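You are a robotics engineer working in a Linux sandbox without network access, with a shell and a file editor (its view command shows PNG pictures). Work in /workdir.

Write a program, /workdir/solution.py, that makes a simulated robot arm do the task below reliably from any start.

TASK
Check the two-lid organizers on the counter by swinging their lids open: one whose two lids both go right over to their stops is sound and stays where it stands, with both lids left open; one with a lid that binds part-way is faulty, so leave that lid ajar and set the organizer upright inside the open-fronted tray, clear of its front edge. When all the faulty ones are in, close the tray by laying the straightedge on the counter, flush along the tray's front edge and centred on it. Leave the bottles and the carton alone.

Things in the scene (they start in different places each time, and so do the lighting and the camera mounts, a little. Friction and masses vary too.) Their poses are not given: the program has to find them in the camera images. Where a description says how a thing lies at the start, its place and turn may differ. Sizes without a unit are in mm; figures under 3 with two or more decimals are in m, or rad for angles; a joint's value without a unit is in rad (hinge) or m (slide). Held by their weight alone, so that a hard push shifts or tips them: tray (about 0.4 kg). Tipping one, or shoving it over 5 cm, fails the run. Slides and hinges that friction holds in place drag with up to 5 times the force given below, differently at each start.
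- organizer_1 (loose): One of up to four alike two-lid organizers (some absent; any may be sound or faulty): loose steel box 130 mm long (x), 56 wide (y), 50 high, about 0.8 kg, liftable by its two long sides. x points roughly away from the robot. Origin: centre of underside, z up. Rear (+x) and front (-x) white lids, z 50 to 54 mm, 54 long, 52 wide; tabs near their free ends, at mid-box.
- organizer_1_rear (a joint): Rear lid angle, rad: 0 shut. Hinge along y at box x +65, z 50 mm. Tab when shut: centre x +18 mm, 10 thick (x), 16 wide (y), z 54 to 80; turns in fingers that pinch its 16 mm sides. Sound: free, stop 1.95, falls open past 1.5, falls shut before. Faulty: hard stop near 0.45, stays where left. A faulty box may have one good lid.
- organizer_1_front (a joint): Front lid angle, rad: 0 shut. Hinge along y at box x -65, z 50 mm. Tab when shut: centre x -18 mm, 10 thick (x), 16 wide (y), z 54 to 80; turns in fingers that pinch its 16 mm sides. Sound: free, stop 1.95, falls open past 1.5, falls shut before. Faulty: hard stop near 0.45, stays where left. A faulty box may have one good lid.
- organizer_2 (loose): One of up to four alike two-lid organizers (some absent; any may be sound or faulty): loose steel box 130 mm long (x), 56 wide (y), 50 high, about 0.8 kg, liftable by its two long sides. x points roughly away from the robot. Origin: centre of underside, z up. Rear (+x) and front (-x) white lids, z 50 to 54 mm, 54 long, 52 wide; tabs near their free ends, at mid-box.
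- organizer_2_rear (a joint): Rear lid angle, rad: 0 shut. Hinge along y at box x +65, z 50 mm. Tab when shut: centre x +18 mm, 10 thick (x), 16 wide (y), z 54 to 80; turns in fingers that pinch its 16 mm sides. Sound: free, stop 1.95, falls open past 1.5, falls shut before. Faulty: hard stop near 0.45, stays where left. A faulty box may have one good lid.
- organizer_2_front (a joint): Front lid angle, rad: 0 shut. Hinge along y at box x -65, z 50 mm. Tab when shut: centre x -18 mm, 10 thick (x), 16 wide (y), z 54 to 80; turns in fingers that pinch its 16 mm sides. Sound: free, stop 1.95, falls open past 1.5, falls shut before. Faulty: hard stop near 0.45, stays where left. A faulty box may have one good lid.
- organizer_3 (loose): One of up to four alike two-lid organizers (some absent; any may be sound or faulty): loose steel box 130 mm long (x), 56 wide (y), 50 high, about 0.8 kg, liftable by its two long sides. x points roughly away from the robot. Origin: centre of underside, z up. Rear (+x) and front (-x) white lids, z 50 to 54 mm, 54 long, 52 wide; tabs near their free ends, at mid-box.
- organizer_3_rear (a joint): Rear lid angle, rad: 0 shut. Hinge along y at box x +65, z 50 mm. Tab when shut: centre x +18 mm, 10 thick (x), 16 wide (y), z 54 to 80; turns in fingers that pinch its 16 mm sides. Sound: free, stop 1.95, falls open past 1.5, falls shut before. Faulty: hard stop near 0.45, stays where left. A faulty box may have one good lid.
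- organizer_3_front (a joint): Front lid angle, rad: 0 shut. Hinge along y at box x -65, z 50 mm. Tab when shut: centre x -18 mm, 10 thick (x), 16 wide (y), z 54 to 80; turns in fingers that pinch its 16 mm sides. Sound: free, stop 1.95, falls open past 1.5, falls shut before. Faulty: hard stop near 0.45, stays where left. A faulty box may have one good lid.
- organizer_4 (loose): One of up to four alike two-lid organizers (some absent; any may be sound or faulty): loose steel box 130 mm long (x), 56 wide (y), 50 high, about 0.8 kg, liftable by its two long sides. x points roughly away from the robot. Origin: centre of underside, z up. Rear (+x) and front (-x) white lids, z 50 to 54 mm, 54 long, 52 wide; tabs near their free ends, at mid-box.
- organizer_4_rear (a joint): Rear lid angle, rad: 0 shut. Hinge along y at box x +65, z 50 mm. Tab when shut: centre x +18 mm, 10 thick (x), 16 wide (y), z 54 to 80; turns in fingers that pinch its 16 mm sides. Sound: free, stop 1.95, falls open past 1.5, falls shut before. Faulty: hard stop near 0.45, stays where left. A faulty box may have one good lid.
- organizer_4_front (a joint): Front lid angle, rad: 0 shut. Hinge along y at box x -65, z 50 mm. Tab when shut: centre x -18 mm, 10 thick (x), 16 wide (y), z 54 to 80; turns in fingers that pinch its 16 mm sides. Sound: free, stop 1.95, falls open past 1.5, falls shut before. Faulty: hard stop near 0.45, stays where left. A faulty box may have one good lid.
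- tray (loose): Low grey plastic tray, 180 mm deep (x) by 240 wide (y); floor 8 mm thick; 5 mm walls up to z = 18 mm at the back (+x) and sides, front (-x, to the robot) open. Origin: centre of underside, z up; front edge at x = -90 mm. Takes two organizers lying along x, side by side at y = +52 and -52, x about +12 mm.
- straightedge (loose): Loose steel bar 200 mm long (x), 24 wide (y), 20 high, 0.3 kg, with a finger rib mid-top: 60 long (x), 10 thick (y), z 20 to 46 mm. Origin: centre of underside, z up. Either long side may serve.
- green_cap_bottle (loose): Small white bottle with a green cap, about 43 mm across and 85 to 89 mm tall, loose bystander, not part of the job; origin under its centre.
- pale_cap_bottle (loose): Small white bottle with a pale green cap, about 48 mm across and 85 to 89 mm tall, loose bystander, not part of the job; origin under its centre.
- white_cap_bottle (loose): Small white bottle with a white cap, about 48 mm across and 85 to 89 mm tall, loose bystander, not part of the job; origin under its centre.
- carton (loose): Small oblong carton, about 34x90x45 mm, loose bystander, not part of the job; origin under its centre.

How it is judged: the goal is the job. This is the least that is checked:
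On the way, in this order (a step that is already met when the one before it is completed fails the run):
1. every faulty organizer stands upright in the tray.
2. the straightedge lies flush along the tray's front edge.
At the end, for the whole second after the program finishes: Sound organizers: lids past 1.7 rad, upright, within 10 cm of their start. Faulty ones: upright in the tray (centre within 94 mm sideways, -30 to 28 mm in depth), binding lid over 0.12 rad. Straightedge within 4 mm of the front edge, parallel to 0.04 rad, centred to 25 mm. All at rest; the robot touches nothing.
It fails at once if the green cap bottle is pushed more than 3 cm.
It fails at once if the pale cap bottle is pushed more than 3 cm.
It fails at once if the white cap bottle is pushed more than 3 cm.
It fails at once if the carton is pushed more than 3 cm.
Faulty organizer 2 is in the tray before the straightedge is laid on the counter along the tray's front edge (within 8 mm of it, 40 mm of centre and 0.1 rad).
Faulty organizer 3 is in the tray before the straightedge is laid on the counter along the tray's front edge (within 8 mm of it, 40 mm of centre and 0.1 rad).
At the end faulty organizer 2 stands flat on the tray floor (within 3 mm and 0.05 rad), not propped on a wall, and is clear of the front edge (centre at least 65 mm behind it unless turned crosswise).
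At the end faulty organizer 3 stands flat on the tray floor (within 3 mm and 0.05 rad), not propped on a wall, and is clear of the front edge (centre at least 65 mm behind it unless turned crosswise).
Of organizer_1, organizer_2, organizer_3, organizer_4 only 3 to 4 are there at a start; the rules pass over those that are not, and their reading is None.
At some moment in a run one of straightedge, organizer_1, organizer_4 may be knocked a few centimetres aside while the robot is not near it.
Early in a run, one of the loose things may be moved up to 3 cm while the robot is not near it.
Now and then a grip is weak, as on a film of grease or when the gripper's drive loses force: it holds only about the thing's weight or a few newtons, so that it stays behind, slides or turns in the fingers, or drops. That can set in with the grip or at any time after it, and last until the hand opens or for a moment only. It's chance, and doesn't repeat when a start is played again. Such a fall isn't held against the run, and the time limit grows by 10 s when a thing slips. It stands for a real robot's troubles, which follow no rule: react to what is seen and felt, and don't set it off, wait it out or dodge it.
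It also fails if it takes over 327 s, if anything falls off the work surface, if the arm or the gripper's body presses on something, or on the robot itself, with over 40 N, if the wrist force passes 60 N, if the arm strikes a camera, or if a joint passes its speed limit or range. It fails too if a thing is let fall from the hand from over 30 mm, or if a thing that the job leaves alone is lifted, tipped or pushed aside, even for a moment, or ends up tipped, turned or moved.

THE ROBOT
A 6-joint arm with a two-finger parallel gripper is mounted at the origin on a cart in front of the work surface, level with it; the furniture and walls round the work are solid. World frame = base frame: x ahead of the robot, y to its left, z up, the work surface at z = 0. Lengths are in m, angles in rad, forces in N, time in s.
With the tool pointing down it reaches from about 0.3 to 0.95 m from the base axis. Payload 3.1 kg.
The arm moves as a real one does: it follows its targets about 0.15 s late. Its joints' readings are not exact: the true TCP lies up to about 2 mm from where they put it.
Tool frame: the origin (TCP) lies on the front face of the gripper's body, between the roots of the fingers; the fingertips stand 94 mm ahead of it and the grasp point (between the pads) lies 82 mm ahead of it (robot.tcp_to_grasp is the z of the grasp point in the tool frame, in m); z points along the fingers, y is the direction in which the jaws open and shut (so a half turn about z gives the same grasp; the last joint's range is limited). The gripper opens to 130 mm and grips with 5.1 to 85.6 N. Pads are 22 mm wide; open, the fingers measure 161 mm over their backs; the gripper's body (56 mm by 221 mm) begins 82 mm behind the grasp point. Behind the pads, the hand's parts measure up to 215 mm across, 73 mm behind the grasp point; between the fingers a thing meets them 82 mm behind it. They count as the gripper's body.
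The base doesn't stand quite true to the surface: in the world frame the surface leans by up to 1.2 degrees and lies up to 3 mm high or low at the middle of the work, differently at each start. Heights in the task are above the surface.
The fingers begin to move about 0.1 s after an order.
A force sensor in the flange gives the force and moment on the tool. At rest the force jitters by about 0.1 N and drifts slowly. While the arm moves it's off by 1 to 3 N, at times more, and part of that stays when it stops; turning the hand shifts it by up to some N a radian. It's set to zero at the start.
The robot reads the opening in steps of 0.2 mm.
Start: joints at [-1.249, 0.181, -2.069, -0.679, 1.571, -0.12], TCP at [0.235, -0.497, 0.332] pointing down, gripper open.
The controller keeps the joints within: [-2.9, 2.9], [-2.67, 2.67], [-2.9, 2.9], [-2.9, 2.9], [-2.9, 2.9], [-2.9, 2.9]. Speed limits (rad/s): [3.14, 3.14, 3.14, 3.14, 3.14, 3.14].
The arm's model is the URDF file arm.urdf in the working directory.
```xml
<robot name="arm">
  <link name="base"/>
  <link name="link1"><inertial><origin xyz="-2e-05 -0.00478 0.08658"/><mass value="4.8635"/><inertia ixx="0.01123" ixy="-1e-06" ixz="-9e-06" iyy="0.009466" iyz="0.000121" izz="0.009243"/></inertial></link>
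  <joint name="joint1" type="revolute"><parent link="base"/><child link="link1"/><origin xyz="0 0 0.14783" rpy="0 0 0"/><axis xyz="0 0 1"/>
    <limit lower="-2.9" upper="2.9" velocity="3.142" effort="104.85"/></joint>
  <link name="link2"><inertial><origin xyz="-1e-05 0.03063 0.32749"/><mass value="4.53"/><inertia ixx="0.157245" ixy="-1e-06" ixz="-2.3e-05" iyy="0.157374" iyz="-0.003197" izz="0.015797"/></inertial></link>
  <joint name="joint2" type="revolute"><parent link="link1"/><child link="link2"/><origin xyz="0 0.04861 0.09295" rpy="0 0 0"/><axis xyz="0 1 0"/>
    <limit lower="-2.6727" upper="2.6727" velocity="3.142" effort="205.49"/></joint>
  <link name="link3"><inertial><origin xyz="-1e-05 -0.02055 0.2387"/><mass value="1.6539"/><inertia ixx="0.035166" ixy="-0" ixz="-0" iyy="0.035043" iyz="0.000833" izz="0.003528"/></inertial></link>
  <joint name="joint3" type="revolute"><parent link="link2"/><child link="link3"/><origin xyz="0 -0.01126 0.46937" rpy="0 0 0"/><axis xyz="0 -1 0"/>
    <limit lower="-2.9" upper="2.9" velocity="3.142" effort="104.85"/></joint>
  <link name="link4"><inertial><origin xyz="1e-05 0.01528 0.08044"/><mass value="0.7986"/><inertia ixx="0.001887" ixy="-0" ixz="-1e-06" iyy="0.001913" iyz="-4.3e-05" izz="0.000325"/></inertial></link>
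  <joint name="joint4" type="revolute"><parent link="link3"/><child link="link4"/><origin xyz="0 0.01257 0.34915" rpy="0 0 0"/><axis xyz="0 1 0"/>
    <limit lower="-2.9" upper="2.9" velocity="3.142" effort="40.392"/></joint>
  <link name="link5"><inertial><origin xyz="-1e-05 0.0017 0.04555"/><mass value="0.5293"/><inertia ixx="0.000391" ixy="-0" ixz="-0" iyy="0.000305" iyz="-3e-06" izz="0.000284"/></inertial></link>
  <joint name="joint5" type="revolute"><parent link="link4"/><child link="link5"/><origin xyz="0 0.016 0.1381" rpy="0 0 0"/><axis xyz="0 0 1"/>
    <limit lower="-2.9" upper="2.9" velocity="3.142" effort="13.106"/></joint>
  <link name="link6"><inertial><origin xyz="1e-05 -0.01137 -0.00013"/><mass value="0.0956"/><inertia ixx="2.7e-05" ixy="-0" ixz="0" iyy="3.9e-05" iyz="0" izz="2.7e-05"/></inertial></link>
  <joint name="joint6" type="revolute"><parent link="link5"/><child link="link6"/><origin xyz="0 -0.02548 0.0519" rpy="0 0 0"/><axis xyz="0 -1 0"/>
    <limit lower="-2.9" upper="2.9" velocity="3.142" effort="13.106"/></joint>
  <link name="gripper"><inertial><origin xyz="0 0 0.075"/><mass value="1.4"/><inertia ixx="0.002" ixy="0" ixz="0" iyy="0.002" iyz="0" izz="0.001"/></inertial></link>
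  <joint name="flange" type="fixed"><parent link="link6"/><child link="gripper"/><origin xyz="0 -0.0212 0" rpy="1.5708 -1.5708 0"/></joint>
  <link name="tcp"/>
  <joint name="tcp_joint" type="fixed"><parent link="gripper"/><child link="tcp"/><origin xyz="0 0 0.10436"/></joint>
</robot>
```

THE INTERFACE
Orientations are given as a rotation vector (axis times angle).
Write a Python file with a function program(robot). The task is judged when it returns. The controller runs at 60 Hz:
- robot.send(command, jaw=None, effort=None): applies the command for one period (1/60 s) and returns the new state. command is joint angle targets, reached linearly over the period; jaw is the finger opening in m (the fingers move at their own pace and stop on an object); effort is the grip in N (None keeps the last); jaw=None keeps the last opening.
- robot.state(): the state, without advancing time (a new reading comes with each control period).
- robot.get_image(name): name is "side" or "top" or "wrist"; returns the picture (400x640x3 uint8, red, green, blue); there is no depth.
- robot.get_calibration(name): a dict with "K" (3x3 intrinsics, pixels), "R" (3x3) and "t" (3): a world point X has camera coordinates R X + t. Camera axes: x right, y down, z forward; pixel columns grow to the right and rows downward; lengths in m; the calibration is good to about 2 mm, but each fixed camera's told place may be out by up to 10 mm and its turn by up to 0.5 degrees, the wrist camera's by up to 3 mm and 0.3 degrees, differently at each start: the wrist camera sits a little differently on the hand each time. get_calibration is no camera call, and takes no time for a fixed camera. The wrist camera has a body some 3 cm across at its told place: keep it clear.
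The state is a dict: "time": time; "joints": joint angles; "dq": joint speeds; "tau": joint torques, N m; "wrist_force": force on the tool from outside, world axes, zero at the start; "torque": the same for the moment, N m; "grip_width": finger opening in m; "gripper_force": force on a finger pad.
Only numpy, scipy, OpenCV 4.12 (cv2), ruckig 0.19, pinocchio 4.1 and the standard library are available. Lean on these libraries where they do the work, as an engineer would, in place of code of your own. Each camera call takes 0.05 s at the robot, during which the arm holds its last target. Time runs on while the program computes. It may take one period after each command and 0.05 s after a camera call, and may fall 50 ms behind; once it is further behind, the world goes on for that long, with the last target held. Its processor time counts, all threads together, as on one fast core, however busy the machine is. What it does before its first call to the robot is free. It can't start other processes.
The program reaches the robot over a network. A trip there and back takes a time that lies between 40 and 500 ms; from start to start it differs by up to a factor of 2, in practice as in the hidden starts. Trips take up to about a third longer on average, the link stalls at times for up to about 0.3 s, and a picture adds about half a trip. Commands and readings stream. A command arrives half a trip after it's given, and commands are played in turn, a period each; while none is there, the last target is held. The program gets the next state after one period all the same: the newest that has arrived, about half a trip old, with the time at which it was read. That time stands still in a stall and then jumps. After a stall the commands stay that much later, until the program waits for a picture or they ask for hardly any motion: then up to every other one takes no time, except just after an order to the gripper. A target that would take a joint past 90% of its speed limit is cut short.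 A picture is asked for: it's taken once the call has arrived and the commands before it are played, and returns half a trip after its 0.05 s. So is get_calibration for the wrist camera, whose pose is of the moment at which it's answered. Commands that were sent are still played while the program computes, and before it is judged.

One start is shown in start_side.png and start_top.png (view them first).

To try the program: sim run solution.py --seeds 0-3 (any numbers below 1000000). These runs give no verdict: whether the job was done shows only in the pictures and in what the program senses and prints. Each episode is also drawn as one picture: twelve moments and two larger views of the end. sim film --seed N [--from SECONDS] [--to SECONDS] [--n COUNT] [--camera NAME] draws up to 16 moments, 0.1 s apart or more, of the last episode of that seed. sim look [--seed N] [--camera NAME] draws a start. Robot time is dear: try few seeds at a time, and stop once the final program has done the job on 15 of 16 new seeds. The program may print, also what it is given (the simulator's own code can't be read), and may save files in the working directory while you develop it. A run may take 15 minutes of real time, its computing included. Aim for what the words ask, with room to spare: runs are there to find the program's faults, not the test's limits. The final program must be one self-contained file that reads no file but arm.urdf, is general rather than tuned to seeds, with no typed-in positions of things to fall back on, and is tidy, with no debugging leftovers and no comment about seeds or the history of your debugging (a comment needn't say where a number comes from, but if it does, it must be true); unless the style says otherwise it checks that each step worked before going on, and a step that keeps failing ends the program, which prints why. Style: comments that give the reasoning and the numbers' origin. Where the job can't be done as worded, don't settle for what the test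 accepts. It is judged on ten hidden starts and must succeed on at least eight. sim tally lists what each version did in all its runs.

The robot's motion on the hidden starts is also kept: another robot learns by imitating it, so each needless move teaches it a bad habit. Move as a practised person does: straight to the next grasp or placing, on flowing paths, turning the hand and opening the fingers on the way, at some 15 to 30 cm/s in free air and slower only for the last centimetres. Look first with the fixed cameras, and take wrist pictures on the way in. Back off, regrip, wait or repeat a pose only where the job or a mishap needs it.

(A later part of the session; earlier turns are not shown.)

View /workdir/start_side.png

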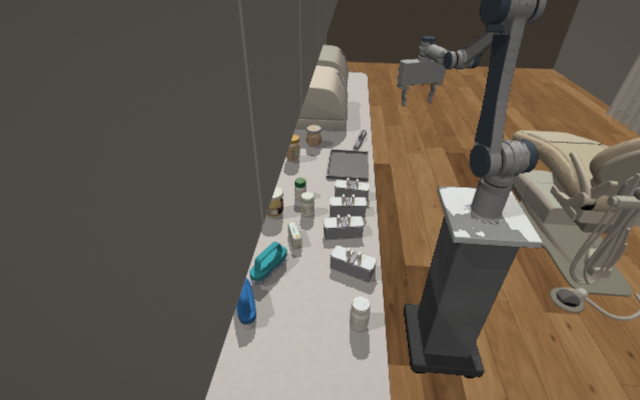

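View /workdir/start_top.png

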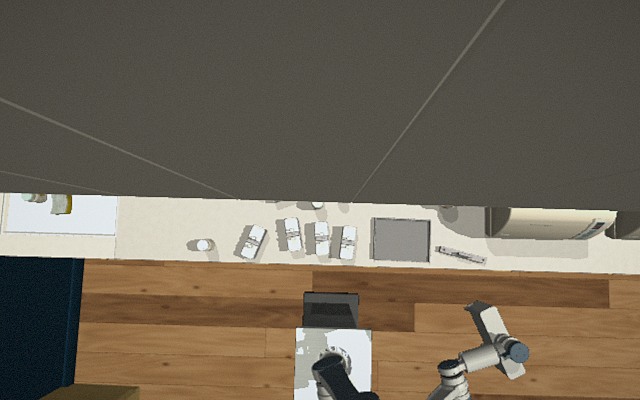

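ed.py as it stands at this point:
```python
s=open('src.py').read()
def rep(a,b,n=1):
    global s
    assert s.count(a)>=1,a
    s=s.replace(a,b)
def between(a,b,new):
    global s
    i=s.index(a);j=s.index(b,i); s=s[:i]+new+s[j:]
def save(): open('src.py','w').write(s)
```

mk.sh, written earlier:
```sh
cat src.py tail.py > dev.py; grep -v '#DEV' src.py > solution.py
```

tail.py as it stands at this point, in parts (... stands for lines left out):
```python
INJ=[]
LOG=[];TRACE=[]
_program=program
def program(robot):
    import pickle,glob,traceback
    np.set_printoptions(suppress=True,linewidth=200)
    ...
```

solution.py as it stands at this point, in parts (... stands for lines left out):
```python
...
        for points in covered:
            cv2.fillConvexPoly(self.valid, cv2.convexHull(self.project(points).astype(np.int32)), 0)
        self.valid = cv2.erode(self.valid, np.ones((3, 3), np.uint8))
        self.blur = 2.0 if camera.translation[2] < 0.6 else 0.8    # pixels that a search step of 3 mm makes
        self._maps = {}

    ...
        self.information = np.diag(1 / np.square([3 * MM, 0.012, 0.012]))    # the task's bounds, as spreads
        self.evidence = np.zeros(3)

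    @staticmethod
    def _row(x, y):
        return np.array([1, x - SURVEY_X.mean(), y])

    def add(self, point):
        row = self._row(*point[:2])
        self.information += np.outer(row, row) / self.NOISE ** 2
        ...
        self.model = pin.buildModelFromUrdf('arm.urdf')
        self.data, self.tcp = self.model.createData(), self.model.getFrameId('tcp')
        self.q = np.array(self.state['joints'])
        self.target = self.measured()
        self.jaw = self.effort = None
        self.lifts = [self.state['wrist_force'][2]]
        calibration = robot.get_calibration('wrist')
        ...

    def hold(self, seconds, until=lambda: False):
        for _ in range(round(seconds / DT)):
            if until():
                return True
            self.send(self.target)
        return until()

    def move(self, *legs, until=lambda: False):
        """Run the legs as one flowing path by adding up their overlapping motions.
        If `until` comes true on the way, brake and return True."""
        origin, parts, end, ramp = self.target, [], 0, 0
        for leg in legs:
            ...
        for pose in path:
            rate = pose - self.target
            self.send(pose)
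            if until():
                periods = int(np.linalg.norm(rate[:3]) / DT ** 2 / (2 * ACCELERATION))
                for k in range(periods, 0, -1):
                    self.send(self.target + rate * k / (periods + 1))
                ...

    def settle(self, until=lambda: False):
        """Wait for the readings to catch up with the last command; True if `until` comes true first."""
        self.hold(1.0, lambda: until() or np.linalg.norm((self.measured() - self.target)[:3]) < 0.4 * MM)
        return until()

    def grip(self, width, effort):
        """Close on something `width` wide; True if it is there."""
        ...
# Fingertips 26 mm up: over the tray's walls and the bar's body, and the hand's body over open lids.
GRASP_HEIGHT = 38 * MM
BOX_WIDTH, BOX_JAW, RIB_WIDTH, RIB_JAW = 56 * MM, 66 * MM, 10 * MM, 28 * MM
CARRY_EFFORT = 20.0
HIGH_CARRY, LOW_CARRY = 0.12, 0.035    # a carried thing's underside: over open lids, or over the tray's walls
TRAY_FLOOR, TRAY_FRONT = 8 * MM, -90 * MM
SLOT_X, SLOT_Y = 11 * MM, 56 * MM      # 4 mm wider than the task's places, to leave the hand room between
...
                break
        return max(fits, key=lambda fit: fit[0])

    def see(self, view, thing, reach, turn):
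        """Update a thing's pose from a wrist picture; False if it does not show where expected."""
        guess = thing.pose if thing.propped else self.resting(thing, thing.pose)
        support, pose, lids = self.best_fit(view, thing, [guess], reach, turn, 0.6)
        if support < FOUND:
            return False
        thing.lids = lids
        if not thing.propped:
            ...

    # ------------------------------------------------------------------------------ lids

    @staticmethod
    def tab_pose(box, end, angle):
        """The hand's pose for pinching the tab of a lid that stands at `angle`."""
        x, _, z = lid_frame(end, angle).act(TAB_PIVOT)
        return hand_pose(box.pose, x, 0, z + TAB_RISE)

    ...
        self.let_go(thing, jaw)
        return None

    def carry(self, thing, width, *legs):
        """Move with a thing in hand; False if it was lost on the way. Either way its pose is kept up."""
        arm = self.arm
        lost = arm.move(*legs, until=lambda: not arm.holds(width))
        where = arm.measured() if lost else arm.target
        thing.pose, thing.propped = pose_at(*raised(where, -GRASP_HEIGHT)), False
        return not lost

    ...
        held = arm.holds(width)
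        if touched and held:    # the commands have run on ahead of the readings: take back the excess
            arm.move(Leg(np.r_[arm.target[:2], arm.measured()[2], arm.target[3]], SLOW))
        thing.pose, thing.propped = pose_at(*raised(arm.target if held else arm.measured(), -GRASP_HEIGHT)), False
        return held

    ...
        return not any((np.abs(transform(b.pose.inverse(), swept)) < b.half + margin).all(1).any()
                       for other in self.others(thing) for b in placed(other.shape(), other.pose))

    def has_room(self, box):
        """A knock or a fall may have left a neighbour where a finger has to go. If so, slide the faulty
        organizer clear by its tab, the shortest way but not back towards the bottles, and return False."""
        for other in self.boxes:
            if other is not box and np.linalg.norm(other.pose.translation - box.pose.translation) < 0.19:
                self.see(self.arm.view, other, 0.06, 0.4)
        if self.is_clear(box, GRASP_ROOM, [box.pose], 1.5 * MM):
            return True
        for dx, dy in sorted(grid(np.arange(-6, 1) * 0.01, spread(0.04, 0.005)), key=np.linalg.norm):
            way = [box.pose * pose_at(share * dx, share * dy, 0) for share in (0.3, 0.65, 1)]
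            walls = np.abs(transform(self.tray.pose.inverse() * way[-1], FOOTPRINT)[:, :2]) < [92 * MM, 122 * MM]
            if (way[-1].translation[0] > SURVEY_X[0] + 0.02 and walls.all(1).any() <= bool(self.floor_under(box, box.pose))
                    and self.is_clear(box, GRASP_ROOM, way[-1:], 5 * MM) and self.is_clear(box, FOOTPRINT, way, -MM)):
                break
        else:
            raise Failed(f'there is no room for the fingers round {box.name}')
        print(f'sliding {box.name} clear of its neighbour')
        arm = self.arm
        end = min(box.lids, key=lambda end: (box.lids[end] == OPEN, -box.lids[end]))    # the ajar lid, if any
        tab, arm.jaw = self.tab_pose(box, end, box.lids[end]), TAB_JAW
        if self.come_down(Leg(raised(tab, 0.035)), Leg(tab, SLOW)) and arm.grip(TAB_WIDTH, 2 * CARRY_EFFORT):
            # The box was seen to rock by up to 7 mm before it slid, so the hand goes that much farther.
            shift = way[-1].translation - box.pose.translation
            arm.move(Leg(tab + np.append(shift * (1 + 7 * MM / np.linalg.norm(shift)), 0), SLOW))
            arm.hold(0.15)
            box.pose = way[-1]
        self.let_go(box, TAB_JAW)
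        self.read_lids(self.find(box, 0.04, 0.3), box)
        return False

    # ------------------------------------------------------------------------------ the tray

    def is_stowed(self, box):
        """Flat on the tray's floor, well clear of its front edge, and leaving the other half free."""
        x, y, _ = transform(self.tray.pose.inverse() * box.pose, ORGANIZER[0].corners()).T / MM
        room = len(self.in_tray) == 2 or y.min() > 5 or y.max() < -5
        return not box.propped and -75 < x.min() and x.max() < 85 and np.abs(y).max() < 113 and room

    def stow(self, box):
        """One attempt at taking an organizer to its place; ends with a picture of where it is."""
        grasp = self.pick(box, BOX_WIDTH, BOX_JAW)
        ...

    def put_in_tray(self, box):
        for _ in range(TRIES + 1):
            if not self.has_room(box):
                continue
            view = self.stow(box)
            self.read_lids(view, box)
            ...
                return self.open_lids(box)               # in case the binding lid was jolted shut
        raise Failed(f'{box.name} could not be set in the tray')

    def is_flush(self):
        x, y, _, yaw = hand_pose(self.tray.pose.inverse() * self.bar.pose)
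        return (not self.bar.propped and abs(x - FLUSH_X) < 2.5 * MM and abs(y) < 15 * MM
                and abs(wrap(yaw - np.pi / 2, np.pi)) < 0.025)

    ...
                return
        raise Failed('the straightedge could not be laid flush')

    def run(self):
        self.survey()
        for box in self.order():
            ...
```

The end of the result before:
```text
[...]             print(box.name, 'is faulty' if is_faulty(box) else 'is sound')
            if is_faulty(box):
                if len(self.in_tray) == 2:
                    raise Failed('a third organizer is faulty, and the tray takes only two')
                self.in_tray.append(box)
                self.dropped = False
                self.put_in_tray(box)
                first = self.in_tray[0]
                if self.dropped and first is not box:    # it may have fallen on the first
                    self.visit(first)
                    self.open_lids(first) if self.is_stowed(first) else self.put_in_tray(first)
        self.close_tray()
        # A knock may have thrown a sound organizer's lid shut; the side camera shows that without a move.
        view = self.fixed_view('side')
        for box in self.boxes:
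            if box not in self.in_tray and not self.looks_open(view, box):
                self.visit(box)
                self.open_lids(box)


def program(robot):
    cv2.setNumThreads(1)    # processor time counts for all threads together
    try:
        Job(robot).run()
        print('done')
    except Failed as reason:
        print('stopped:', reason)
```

```bash
cd /workdir; python3 - <<'E'
from ed import *
rep("""            if until():
                periods =""","""            if until():
                self.halted_at = self.measured()
                periods =""")
rep("If `until` comes true on the way, brake and return True.","If `until` comes true on the way, note where, brake and return True.")
rep("        self.target = self.measured()\n","        self.target = self.halted_at = self.measured()\n")
rep("""< 0.4 * MM)
        return until()""","""< 0.4 * MM)
        self.halted_at = self.measured()
        return until()""")
rep("where = arm.measured() if lost else arm.target\n        thing.pose, thing.propped = pose_at(*raised(where, -GRASP_HEIGHT)), False","self.note_place(thing, arm.halted_at if lost else arm.target)")
rep("thing.pose, thing.propped = pose_at(*raised(arm.target if held else arm.measured(), -GRASP_HEIGHT)), False","self.note_place(thing, arm.target if held else arm.halted_at)")
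rep("    def carry(self",'''    @staticmethod
    def note_place(thing, hand):
        thing.pose, thing.propped = pose_at(*raised(hand, -GRASP_HEIGHT)), False

    def carry(self''')
rep("CARRY_EFFORT = 20.0","CARRY_EFFORT = 16.0    # ample for 0.8 kg, yet the pads slip rather than force a thing into the counter")
rep("2 * CARRY_EFFORT","DRAG_EFFORT")
rep("HIGH_CARRY, LOW_CARRY =","DRAG_EFFORT = 40.0     # firm, to keep an organizer upright while it is slid by its tab\nHIGH_CARRY, LOW_CARRY =")
rep("abs(x - FLUSH_X) < 2.5 * MM and","-2.5 * MM < x - FLUSH_X < 4 * MM and")
rep("    def is_flush(self):\n","    def is_flush(self):\n        \"\"\"Well inside the task's 4 mm, 25 mm and 0.04 rad; a seeming overlap can only be an error of sight.\"\"\"\n")
rep("def see(self, view, thing, reach, turn):","def see(self, view, thing, reach, turn, need=FOUND, enough=0.6):")
rep("[guess], reach, turn, 0.6)","[guess], reach, turn, enough)")
rep("        if support < FOUND:\n            return False","        if support < need:\n            return False")
between("    def has_room","    # ------------------------------------------------------------------------------ the tray\n",'''    def has_room(self, box):
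        """Whether the fingers fit beside an organizer; a knock or a fall may have brought a neighbour close."""
        for other in self.boxes:
            x, y, _ = box.pose.actInv(other.pose.translation)
            if other is not box and abs(x) < 0.17 and abs(y) < 0.15:
                self.see(self.arm.view, other, 0.06, 0.4, need=0.6, enough=0.0)
        return self.is_clear(box, GRASP_ROOM, [box.pose], 1.5 * MM)

    def roomier_place(self, box):
        """The nearest pose with finger room that an organizer can be slid to: not back towards the
        bottles, nor to the counter's edge, nor against the tray."""
        for dx, dy in sorted(grid(np.arange(-6, 1) * 0.01, spread(0.04, 0.005)), key=np.linalg.norm):
            way = [box.pose * pose_at(share * dx, share * dy, 0) for share in (0.3, 0.65, 1)]
            x, y, _ = transform(self.tray.pose.inverse() * way[-1], FOOTPRINT).T / MM
            if self.floor_under(box, box.pose):
                free = x.max() < 83 and np.abs(y).max() < 113
            else:
                free = not ((np.abs(x) < 92) & (np.abs(y) < 122)).any() and way[-1].translation[0] > SURVEY_X[0]
            if free and self.is_clear(box, GRASP_ROOM, way[-1:], 5 * MM) and self.is_clear(box, FOOTPRINT, way, -MM):
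                return way[-1]
        raise Failed(f'there is no room for the fingers round {box.name}')

    def slide_clear(self, box):
        """Slide a faulty organizer away from its neighbour by the tab of its ajar lid."""
        arm, place = self.arm, self.roomier_place(box)
        print(f'sliding {box.name} clear of its neighbour')
        print('  by', np.round(box.pose.actInv(place.translation), 3))  #DEV
        end = max(box.lids, key=lambda end: box.lids[end] % OPEN - (box.lids[end] == OPEN))
        tab, arm.jaw = self.tab_pose(box, end, box.lids[end]), TAB_JAW
        if self.come_down(Leg(raised(tab, 0.035)), Leg(tab, SLOW)) and arm.grip(TAB_WIDTH, DRAG_EFFORT):
            # It can rock by some 7 mm before it slides, so the hand goes that much farther.
            shift = place.translation - box.pose.translation
            arm.move(Leg(tab + np.append(shift * (1 + 7 * MM / max(np.linalg.norm(shift), MM)), 0), SLOW))
            arm.hold(0.15)
            box.pose = place
        self.let_go(box, TAB_JAW)
        self.read_lids(self.find(box, 0.04, 0.3), box)

''')
rep("end = max(box.lids, key=lambda end: box.lids[end] % OPEN - (box.lids[end] == OPEN))","end = max(box.lids, key=lambda end: -1 if box.lids[end] == OPEN else box.lids[end])")
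rep("""            if not self.has_room(box):
""","""            if not box.propped and not self.has_room(box):
                self.slide_clear(box)
""")
between("    def run(self):","def program",'''    def deal_with_faulty(self, box):
        if len(self.in_tray) == 2:
            raise Failed('a third organizer is faulty, and the tray takes only two')
        self.in_tray.append(box)
        self.dropped = False
        self.put_in_tray(box)
        first = self.in_tray[0]
        if self.dropped and first is not box:    # it may have fallen on the first
            self.visit(first)
            if self.is_stowed(first):
                self.open_lids(first)
            else:
                self.put_in_tray(first)

    def run(self):
        self.survey()
        for box in self.order():
            self.visit(box)
            self.open_lids(box)
            print(box.name, 'is faulty' if is_faulty(box) else 'is sound')
            if is_faulty(box):
                self.deal_with_faulty(box)
        self.close_tray()
        # A knock may have thrown a sound organizer's lid shut; the side camera shows that without a move.
        view = self.fixed_view('side')
        for box in self.boxes:
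            if box not in self.in_tray and not self.looks_open(view, box):
                self.visit(box)
                self.open_lids(box)


''')
rep("# pixels that a search step of 3 mm makes","# px; a search step spans more of them from near")
save()
t=open('tail.py').read().replace("jaw+=0.02","jaw+=0.016").replace("+14:","+9:"); open('tail.py','w').write(t)
E
sh mk.sh
sed 's/^INJ=\[\]/INJ=[(0.044,2.1),(0.0,1.4)]/' dev.py > inj.py; sim run inj.py --seeds 13-15 > o.txt; grep -v '^ *lid' o.txt | grep -v 'swing\|survey'
```

```text
seed 13: ran (102.68 s, 10.12 s of it while the program computed)
  peaks (forces smoothed over 0.04 s; joint_speed as a share of its limit): {'wrist_N': 10.4, 'joint_speed': 0.48}
  printed:
    bar [ 0.526 -0.479 -0.005 -0.028] [ 0.53  -0.476  0.     0.   ]
      see organizer from y = +0.14 t=5.3 sup 0.79 [502.5 138.9  -2.  472.1] moved [-3.5 -3.1 -2.  -7.9]
      see organizer from y = +0.14 t=14.8 sup 0.66 [499.1 134.8  -1.4 473.9] moved [-3.5 -3.9  0.3  1.9]
    the organizer from y = +0.14 is faulty
      see organizer from y = +0.28 t=14.8 sup 0.52 [579.  276.   -4.  221.3] moved [ -5.   -4.   -2.1 -18.7]
      see organizer from y = +0.05 t=14.8 sup 0.72 [ 627.9   48.7   -0.8 -542.6] moved [ -4.1  -3.3   0.4 -62.6]
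      LOST [ 0.56  -0.172  0.161  0.068]
    the organizer from y = +0.14 slipped from the fingers
       try (0.3999999999999999, 0.0) 0.008 0.55 [ 553. -140.    7.   50.] 0.0
       try (0.3999999999999999, 0.45) 0.008 0.52 [ 553. -140.    5.   49.] 0.0
       try (0.0, 1.95) 0.008 0.56 [ 554. -142.    8.   13.] 0.0
       try (0.0, 0.0) 0.008 0.57 [ 553. -140.    8.   52.] 0.0
       try (0.0, 0.45) 0.008 0.54 [ 552. -140.    6.   51.] 0.01
       try (0.3999999999999999, 1.95) 0.01 0.63 [ 557. -133.    6.   30.] 0.16
       try (0.3999999999999999, 1.95) 0.035 0.57 [ 554. -137.   11.   20.] 0.06
       try (0.3999999999999999, 1.95) 0.06 0.41 [ 519. -141.   62.   68.] 0.05
       try (0.3999999999999999, 0.0) 0.01 0.59 [ 560. -136.    7.   37.] 0.15
       try (0.3999999999999999, 0.0) 0.035 0.56 [ 560. -137.    8.   31.] 0.15
       try (0.3999999999999999, 0.0) 0.06 0.39 [ 545. -137.   57.    9.] 0.1
       try (0.3999999999999999, 0.45) 0.01 0.54 [ 551. -139.    3.   38.] 0.04
       try (0.3999999999999999, 0.45) 0.035 0.53 [ 555. -137.    4.   40.] 0.07
       try (0.3999999999999999, 0.45) 0.06 0.4 [ 575. -146.   69.   33.] 0.1
       try (0.0, 1.95) 0.01 0.71 [ 553. -133.   10.   38.] 0.16
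       try (0.0, 1.95) 0.01 0.59 [ 555. -130.   12.   47.] 0.21
       try (0.0, 0.0) 0.01 0.56 [ 554. -129.   10.   43.] 0.22
       try (0.0, 0.45) 0.01 0.46 [ 553. -130.    8.   45.] 0.21
      see organizer from y = +0.14 t=25.4 sup 0.59 [ 555.  -129.7   12.2   46.9] moved [1.7 3.1 2.5 8.6]
      see tray t=25.4 sup 0.85 [ 579.1 -220.5   -2.1  -47.9] moved [ -4.9   0.5  -1.8 -47.9]
      in tray [-28.6  89.6  13.5  95.6]
      see tray t=30.9 sup 0.92 [ 579.7 -221.1   -2.8  -51.2] moved [ 0.6 -0.6 -1.  -2.6]
      set down True [0.5 0.3 5.8 0.2]
      see organizer from y = +0.14 t=35.0 sup 0.78 [ 592.  -163.6    4.1  -58.2] moved [-1.6  2.4 -1.8 -6.6]
      see tray t=35.0 sup 0.92 [ 579.2 -221.    -2.9  -50.8] moved [-0.4  0.2 -0.6  0.8]
      in tray [10.3 58.1  8.1 -7. ]
      see organizer from y = +0.14 t=39.7 sup 0.68 [ 584.  -165.2    4.9  -44.8] moved [-8.3 -1.7 -0.9 12.2]
      see organizer from y = +0.05 t=41.7 sup 0.78 [ 628.5   48.1   -2.8 -548.4] moved [ 0.3 -0.3 -1.5 -6.1]
       try (1.95, 0.0) -0.002 0.54 [ 628.   51.   -3. -533.] 0.01
       try (1.95, 0.45) -0.002 0.48 [ 627.   50.   -2. -541.] 0.0
       try (0.0, 1.95) -0.002 0.54 [ 629.   50.   -3. -567.] 0.0
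       try (0.0, 0.0) -0.002 0.43 [ 628.   51.   -5. -553.] 0.01
       try (0.0, 0.45) -0.002 0.41 [ 634.   45.   -1. -549.] 0.0
       try (0.45, 1.95) -0.002 0.42 [ 629.   50.   -3. -564.] 0.0
       try (0.45, 0.0) -0.002 0.38 [ 625.   51.   -3. -562.] 0.0
       try (0.45, 0.45) -0.002 0.34 [ 620.   54.   -2. -557.] 0.0
      see organizer from y = +0.05 t=51.7 sup 0.56 [ 628.7   51.6   -0.4 -532.3] moved [ 0.4  3.5  1.4 17. ]
    the organizer from y = +0.05 is sound
      see organizer from y = +0.28 t=54.2 sup 0.71 [579.4 276.5  -1.8 244.3] moved [-4.6 -3.5 -0.4  4.3]
      see organizer from y = +0.28 t=64.2 sup 0.68 [578.6 275.9  -1.3 250. ] moved [-0.7 -0.5  0.3  5.9]
    the organizer from y = +0.28 is sound
      see organizer from y = +0.38 t=65.8 sup 0.74 [512.9 375.1  -1.3 -61.4] moved [ -2.1  -0.9   0.2 -61.4]
      see organizer from y = +0.38 t=70.7 sup 0.76 [516.  371.8  -2.6 -68.2] moved [ 3.1 -2.9 -1.2 -7.8]
    the organizer from y = +0.38 is faulty
      see organizer from y = +0.28 t=70.7 sup 0.75 [579.4 275.9  -1.2 249.3] moved [ 0.4 -0.   0.3 -1.7]
      set down False [-0.1 -0.2 -1.2 -0.1]
      see organizer from y = +0.38 t=79.7 sup 0.80 [ 587.2 -278.1    2.5  -45.9] moved [-0.3 -0.4 -2.9  4.1]
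      see tray t=79.7 sup 0.94 [ 579.  -220.9   -2.9  -50.9] moved [-0.1  0.1 -0.5 -0.9]
      in tray [ 10.9 -56.6   7.8   5.1]
      see straightedge t=81.6 sup 0.72 [ 531.5 -436.2   -3.3  -28.8] moved [ 5.7 42.5 -0.  -0.8]
      carry 3 0.155
      set down True [  11.8  -84.2  120.6 -588. ]
    the straightedge slipped from the fingers
       try () 0.007 0.5 [ 399. -224.  -14. 1561.] 0.04
       try () 0.032 0.46 [ 405. -208.   18. 1552.] 0.12
       try () 0.057 0.45 [ 407. -214.   29. 1553.] 0.13
      see straightedge t=89.4 sup 0.56 [ 398.5 -213.4   -2.8 1569.8] moved [-0.3 10.4 -0.   9.3]
      bar [-78.6  -1.7  50.2]
      see straightedge t=93.2 sup 0.55 [ 399.  -195.9   -2.8 1569.7] moved [ 0.5 17.5  0.  -0.1]
      bar [-79.   15.8  50.1]
      see straightedge t=97.0 sup 0.56 [ 399.3 -183.5   -2.8 1570.4] moved [ 0.3 12.4 -0.   0.7]
      bar [-79.4  28.2  50.8]
      see straightedge t=100.8 sup 0.56 [ 399.4 -180.5   -2.7 1570.2] moved [ 0.1  3.  -0.  -0.2]
      bar [-79.5  31.2  50.6]
    stopped: the straightedge could not be laid flush
    d/r019.pkl
seed 14: ran (96.73 s, 5.81 s of it while the program computed)
  peaks (forces smoothed over 0.04 s; joint_speed as a share of its limit): {'wrist_N': 23.02, 'joint_speed': 0.31}
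  printed:
    bar [ 0.46  -0.486 -0.002  1.617] [ 0.47  -0.479  0.     1.62 ]
      see organizer from y = +0.05 t=5.1 sup 0.65 [ 643.9   35.4   -0.5 -247.1] moved [  -6.1  -10.6   -0.5 -127.1]
      see organizer from y = +0.05 t=10.1 sup 0.61 [ 652.1   32.7   -3.8 -253.1] moved [ 8.2 -2.8 -3.4 -4.6]
    the organizer from y = +0.05 is faulty
      see organizer from y = +0.13 t=10.1 sup 0.29 [ 499.3  118.4   -1.8 -482.5] moved [-6.7 -8.6 -1.4 -2.5]
      see tray t=14.9 sup 0.81 [ 576.5 -255.2   -0.3   70.4] moved [-13.5  -4.2  -0.   10.4]
      set down True [-16.4  58.3 112.1 -10.3]
    the organizer from y = +0.05 slipped from the fingers
      see organizer from y = +0.05 t=17.9 sup 0.68 [ 572.1 -235.1    6.4   34. ] moved [ 0.   0.6 -1.3  2.4]
      see tray t=17.9 sup 0.90 [ 576.7 -254.7   -0.7   71.2] moved [ 0.2  0.5 -0.4  0.5]
      in tray [ -3.2  19.8   7.9 -38.1]
      set down True [ 0.3 -0.2  0.1 -1.7]
      see organizer from y = +0.05 t=24.9 sup 0.75 [ 584.1 -197.9    6.9   72.5] moved [ 0.4  0.1 -0.6  1.2]
      see tray t=24.9 sup 0.87 [ 576.7 -255.    -0.1   69. ] moved [-0.  -0.3  0.4 -2.3]
      in tray [11.2 56.5  7.6  4. ]
      see organizer from y = +0.13 t=27.4 sup 0.70 [ 499.8  116.3   -3.8 -462.5] moved [ -6.2 -10.7  -3.5  17.5]
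       try (1.95, 0.0) -0.003 0.55 [ 498.  117.   -4. -475.] 0.01
       try (1.95, 0.45) -0.003 0.41 [ 499.  117.   -3. -462.] 0.01
       try (0.0, 1.95) -0.003 0.51 [ 499.  115.   -5. -451.] 0.01
       try (0.0, 0.0) -0.003 0.38 [ 500.  116.   -3. -475.] 0.01
       try (0.0, 0.45) -0.003 0.34 [ 500.  116.   -3. -457.] 0.01
       try (0.45, 1.95) -0.003 0.48 [ 498.  115.   -2. -445.] 0.01
       try (0.45, 0.0) -0.003 0.37 [ 488.  122.   -3. -476.] 0.01
       try (0.45, 0.45) -0.003 0.33 [ 487.  123.   -4. -476.] 0.01
      see organizer from y = +0.13 t=37.5 sup 0.56 [ 497.7  115.7   -3.7 -450.8] moved [-2.6 -0.3 -0.9 11. ]
    the organizer from y = +0.13 is sound
      see organizer from y = +0.28 t=39.9 sup 0.57 [ 543.   269.    -4.8 -236.7] moved [  1.  -11.   -1.5   3.3]
      see organizer from y = +0.28 t=49.2 sup 0.60 [ 535.3  273.1   -5.1 -233.1] moved [ -7.8   3.5  -1.1 -11.4]
    the organizer from y = +0.28 is faulty
      see organizer from y = +0.42 t=49.2 sup 0.77 [ 518.6  416.8   -7.4 -404.4] moved [ -2.4  -7.2  -2.1 -44.4]
      set down True [ 0.7 -0.2  0.7 -3.1]
      see organizer from y = +0.28 t=58.0 sup 0.66 [ 591.9 -310.1    7.1   66.2] moved [ 0.4 -0.1 -1.5 -2.7]
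      see tray t=58.0 sup 0.89 [ 576.6 -254.7    0.1   69.9] moved [-0.1  0.3  0.2  1. ]
      in tray [ 11.5 -56.1   7.4  -2.9]
      see organizer from y = +0.42 t=62.0 sup 0.74 [ 521.6  413.8   -5.8 -411.2] moved [ 2.8 -2.8  0.6 -6.2]
      see organizer from y = +0.42 t=72.1 sup 0.64 [ 518.1  415.9   -6.3 -408. ] moved [-3.4  2.1 -0.2  3.1]
    the organizer from y = +0.42 is sound
      see straightedge t=76.4 sup 0.84 [ 458.5 -487.2    0.8 1614.1] moved [-1.2 -1.7  0.  -2.8]
      carry 2 0.074
      set down True [ -1.8 -32.9  36.2  -3.2]
    the straightedge slipped from the fingers
      see straightedge t=83.0 sup 0.84 [  467.   -341.7    -0.3 -1517.9] moved [-0.3  0.6  0.  10.2]
      see tray t=83.0 sup 0.83 [ 576.8 -255.5   -0.1   71.8] moved [ 0.2 -0.8 -0.1  2. ]
      bar [-13.7 -77.8 -18.2]
      carry 2 0.073
      set down True [ -5.  -77.5  32.1 -19.3]
    the straightedge slipped from the fingers
      see straightedge t=87.3 sup 0.83 [  466.7  -341.     -0.4 -1518.4] moved [ 0.6 -1.7  0.1 -1.1]
      see tray t=87.3 sup 0.80 [ 577.2 -255.3    0.5   71.4] moved [ 0.4  0.2  0.6 -0.2]
      bar [-14.4 -77.6 -18.4]
      carry 2 0.073
      set down True [-0.3 -0.7  0.5 -0.7]
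      see straightedge t=94.3 sup 0.72 [  474.5  -262.1    -0.8 -1503. ] moved [-2.7 -0.1 -0.  -3. ]
      see tray t=94.3 sup 0.83 [ 576.3 -255.8    0.3   71.2] moved [-1.  -0.5  0.2  0.5]
      bar [ 0.   0.9 -3.5]
      final 0.81 [ 8. -0. -2.] [[0.77, 0.36], [0.81, 0.27]]
      final 0.76 [-6. 19. -1.] [[0.65, 0.43], [0.78, 0.29]]
    done
    d/r018.pkl
seed 15: ran (82.43 s, 6.44 s of it while the program computed)
  peaks (forces smoothed over 0.04 s; joint_speed as a share of its limit): {'wrist_N': 11.02, 'joint_speed': 0.51}
  printed:
    bar [ 0.545 -0.451 -0.007  3.08 ] [ 0.545 -0.434  0.     3.06 ]
      see organizer from y = -0.00 t=5.3 sup 0.77 [542.2 -13.8  -5.6 380.2] moved [  0.2 -11.8  -5.6  20.2]
      see organizer from y = -0.00 t=10.4 sup 0.71 [543.3 -13.3  -7.3 386.4] moved [ 0.9  0.8 -2.8  6.3]
    the organizer from y = -0.00 is faulty
      see organizer from y = +0.11 t=10.4 sup 0.82 [500.4 101.   -4.4 -29.4] moved [  0.4  -8.    0.1 -29.4]
      see tray t=15.1 sup 0.83 [ 551.1 -279.7   -3.3  -90.9] moved [  0.1 -13.7   1.5 -30.9]
      set down True [-20.6  72.7 110.7  31.9]
    the organizer from y = -0.00 slipped from the fingers
       try (0.0, 0.0) 0.004 0.77 [ 513. -266.    2. -177.] 0.0
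      see organizer from y = -0.00 t=18.2 sup 0.68 [ 512.9 -265.7    0.9 -175.5] moved [-0.2  0.3 -3.5  1.1]
      see organizer from y = -0.00 t=18.2 sup 0.74 [ 512.7 -265.3   -2.  -174. ] moved [-0.2  0.2 -4.7  1.8]
      see tray t=18.2 sup 0.74 [ 548.1 -281.9   -3.6  -91.7] moved [-3.1 -2.3  1.4 -0.5]
      in tray [-36.6  13.3   6.2 -81.3]
      set down True [ 0.6  0.1 -0.8  1.1]
      see organizer from y = -0.00 t=25.9 sup 0.78 [ 564.8 -226.7   -0.2  -86.7] moved [ 0.6  0.4 -3.8  5.3]
      see tray t=25.9 sup 0.85 [ 550.5 -279.7   -8.2  -89.3] moved [ 2.3  2.1 -3.6  2.7]
      in tray [10.3 54.   9.6  3.2]
      see organizer from y = +0.11 t=28.4 sup 0.79 [501.8  99.2  -4.9 -25.5] moved [ 1.2 -1.7 -0.4  2.6]
      see organizer from y = +0.11 t=38.4 sup 0.74 [501.8  98.6  -4.4 -23.4] moved [ 0.  -0.5  0.3  2.4]
    the organizer from y = +0.11 is sound
      see organizer from y = +0.20 t=39.9 sup 0.85 [580.4 167.3  -4.  -70.3] moved [ 41.4 -31.7   0.2  49.8]
      see organizer from y = +0.20 t=50.2 sup 0.74 [581.1 166.2  -4.  -65.4] moved [ 0.6 -1.  -0.1  4.6]
    the organizer from y = +0.20 is sound
      see organizer from y = +0.43 t=52.1 sup 0.75 [515.3 420.   -1.  458.9] moved [  3.3 -10.    2.6 -21.1]
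      see organizer from y = +0.43 t=61.4 sup 0.67 [512.7 417.7  -0.7 456.9] moved [-2.6 -1.8  1.7 -1.8]
    the organizer from y = +0.43 is faulty
      set down False [ 0.   0.  -1.1  0.1]
      see organizer from y = +0.43 t=70.6 sup 0.70 [ 556.8 -334.6   -2.4  -90.9] moved [ 0.8  2.5 -4.5 -1.3]
      see tray t=70.6 sup 0.89 [ 551.1 -278.2   -8.4  -90.4] moved [ 0.8  1.4 -2.7 -0.8]
      in tray [ 10.6 -55.8   9.4   1. ]
      see straightedge t=72.2 sup 0.81 [ 548.7 -450.6   -7.3 3079.5] moved [ 3.3  0.5 -0.  -0. ]
      carry 3 0.151
      set down True [  36.3  -80.5  121.5 -678.5]
    the straightedge slipped from the fingers
       try () 0.003 0.48 [ 558. -406.   11.  -98.] 0.07
       try () 0.028 0.51 [ 405. -299.   14. 1589.] 0.22
       try () 0.053 0.5 [ 410. -253.   38. 1564.] 0.13
       try () 0.014 0.44 [ 407. -284.   33. 1566.] 0.17
      see straightedge t=80.5 sup 0.44 [ 407.2 -284.1   32.6 1566. ] moved [  2.4  14.8  19.  -23.2]
    stopped: the straightedge cannot be made out from close by
    d/r017.pkl
seed 13 drawn, picture: /workdir/pics/film_30_13.png
seed 14 drawn, picture: /workdir/pics/film_30_14.png
seed 15 drawn, picture: /workdir/pics/film_30_15.png
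3 run
```

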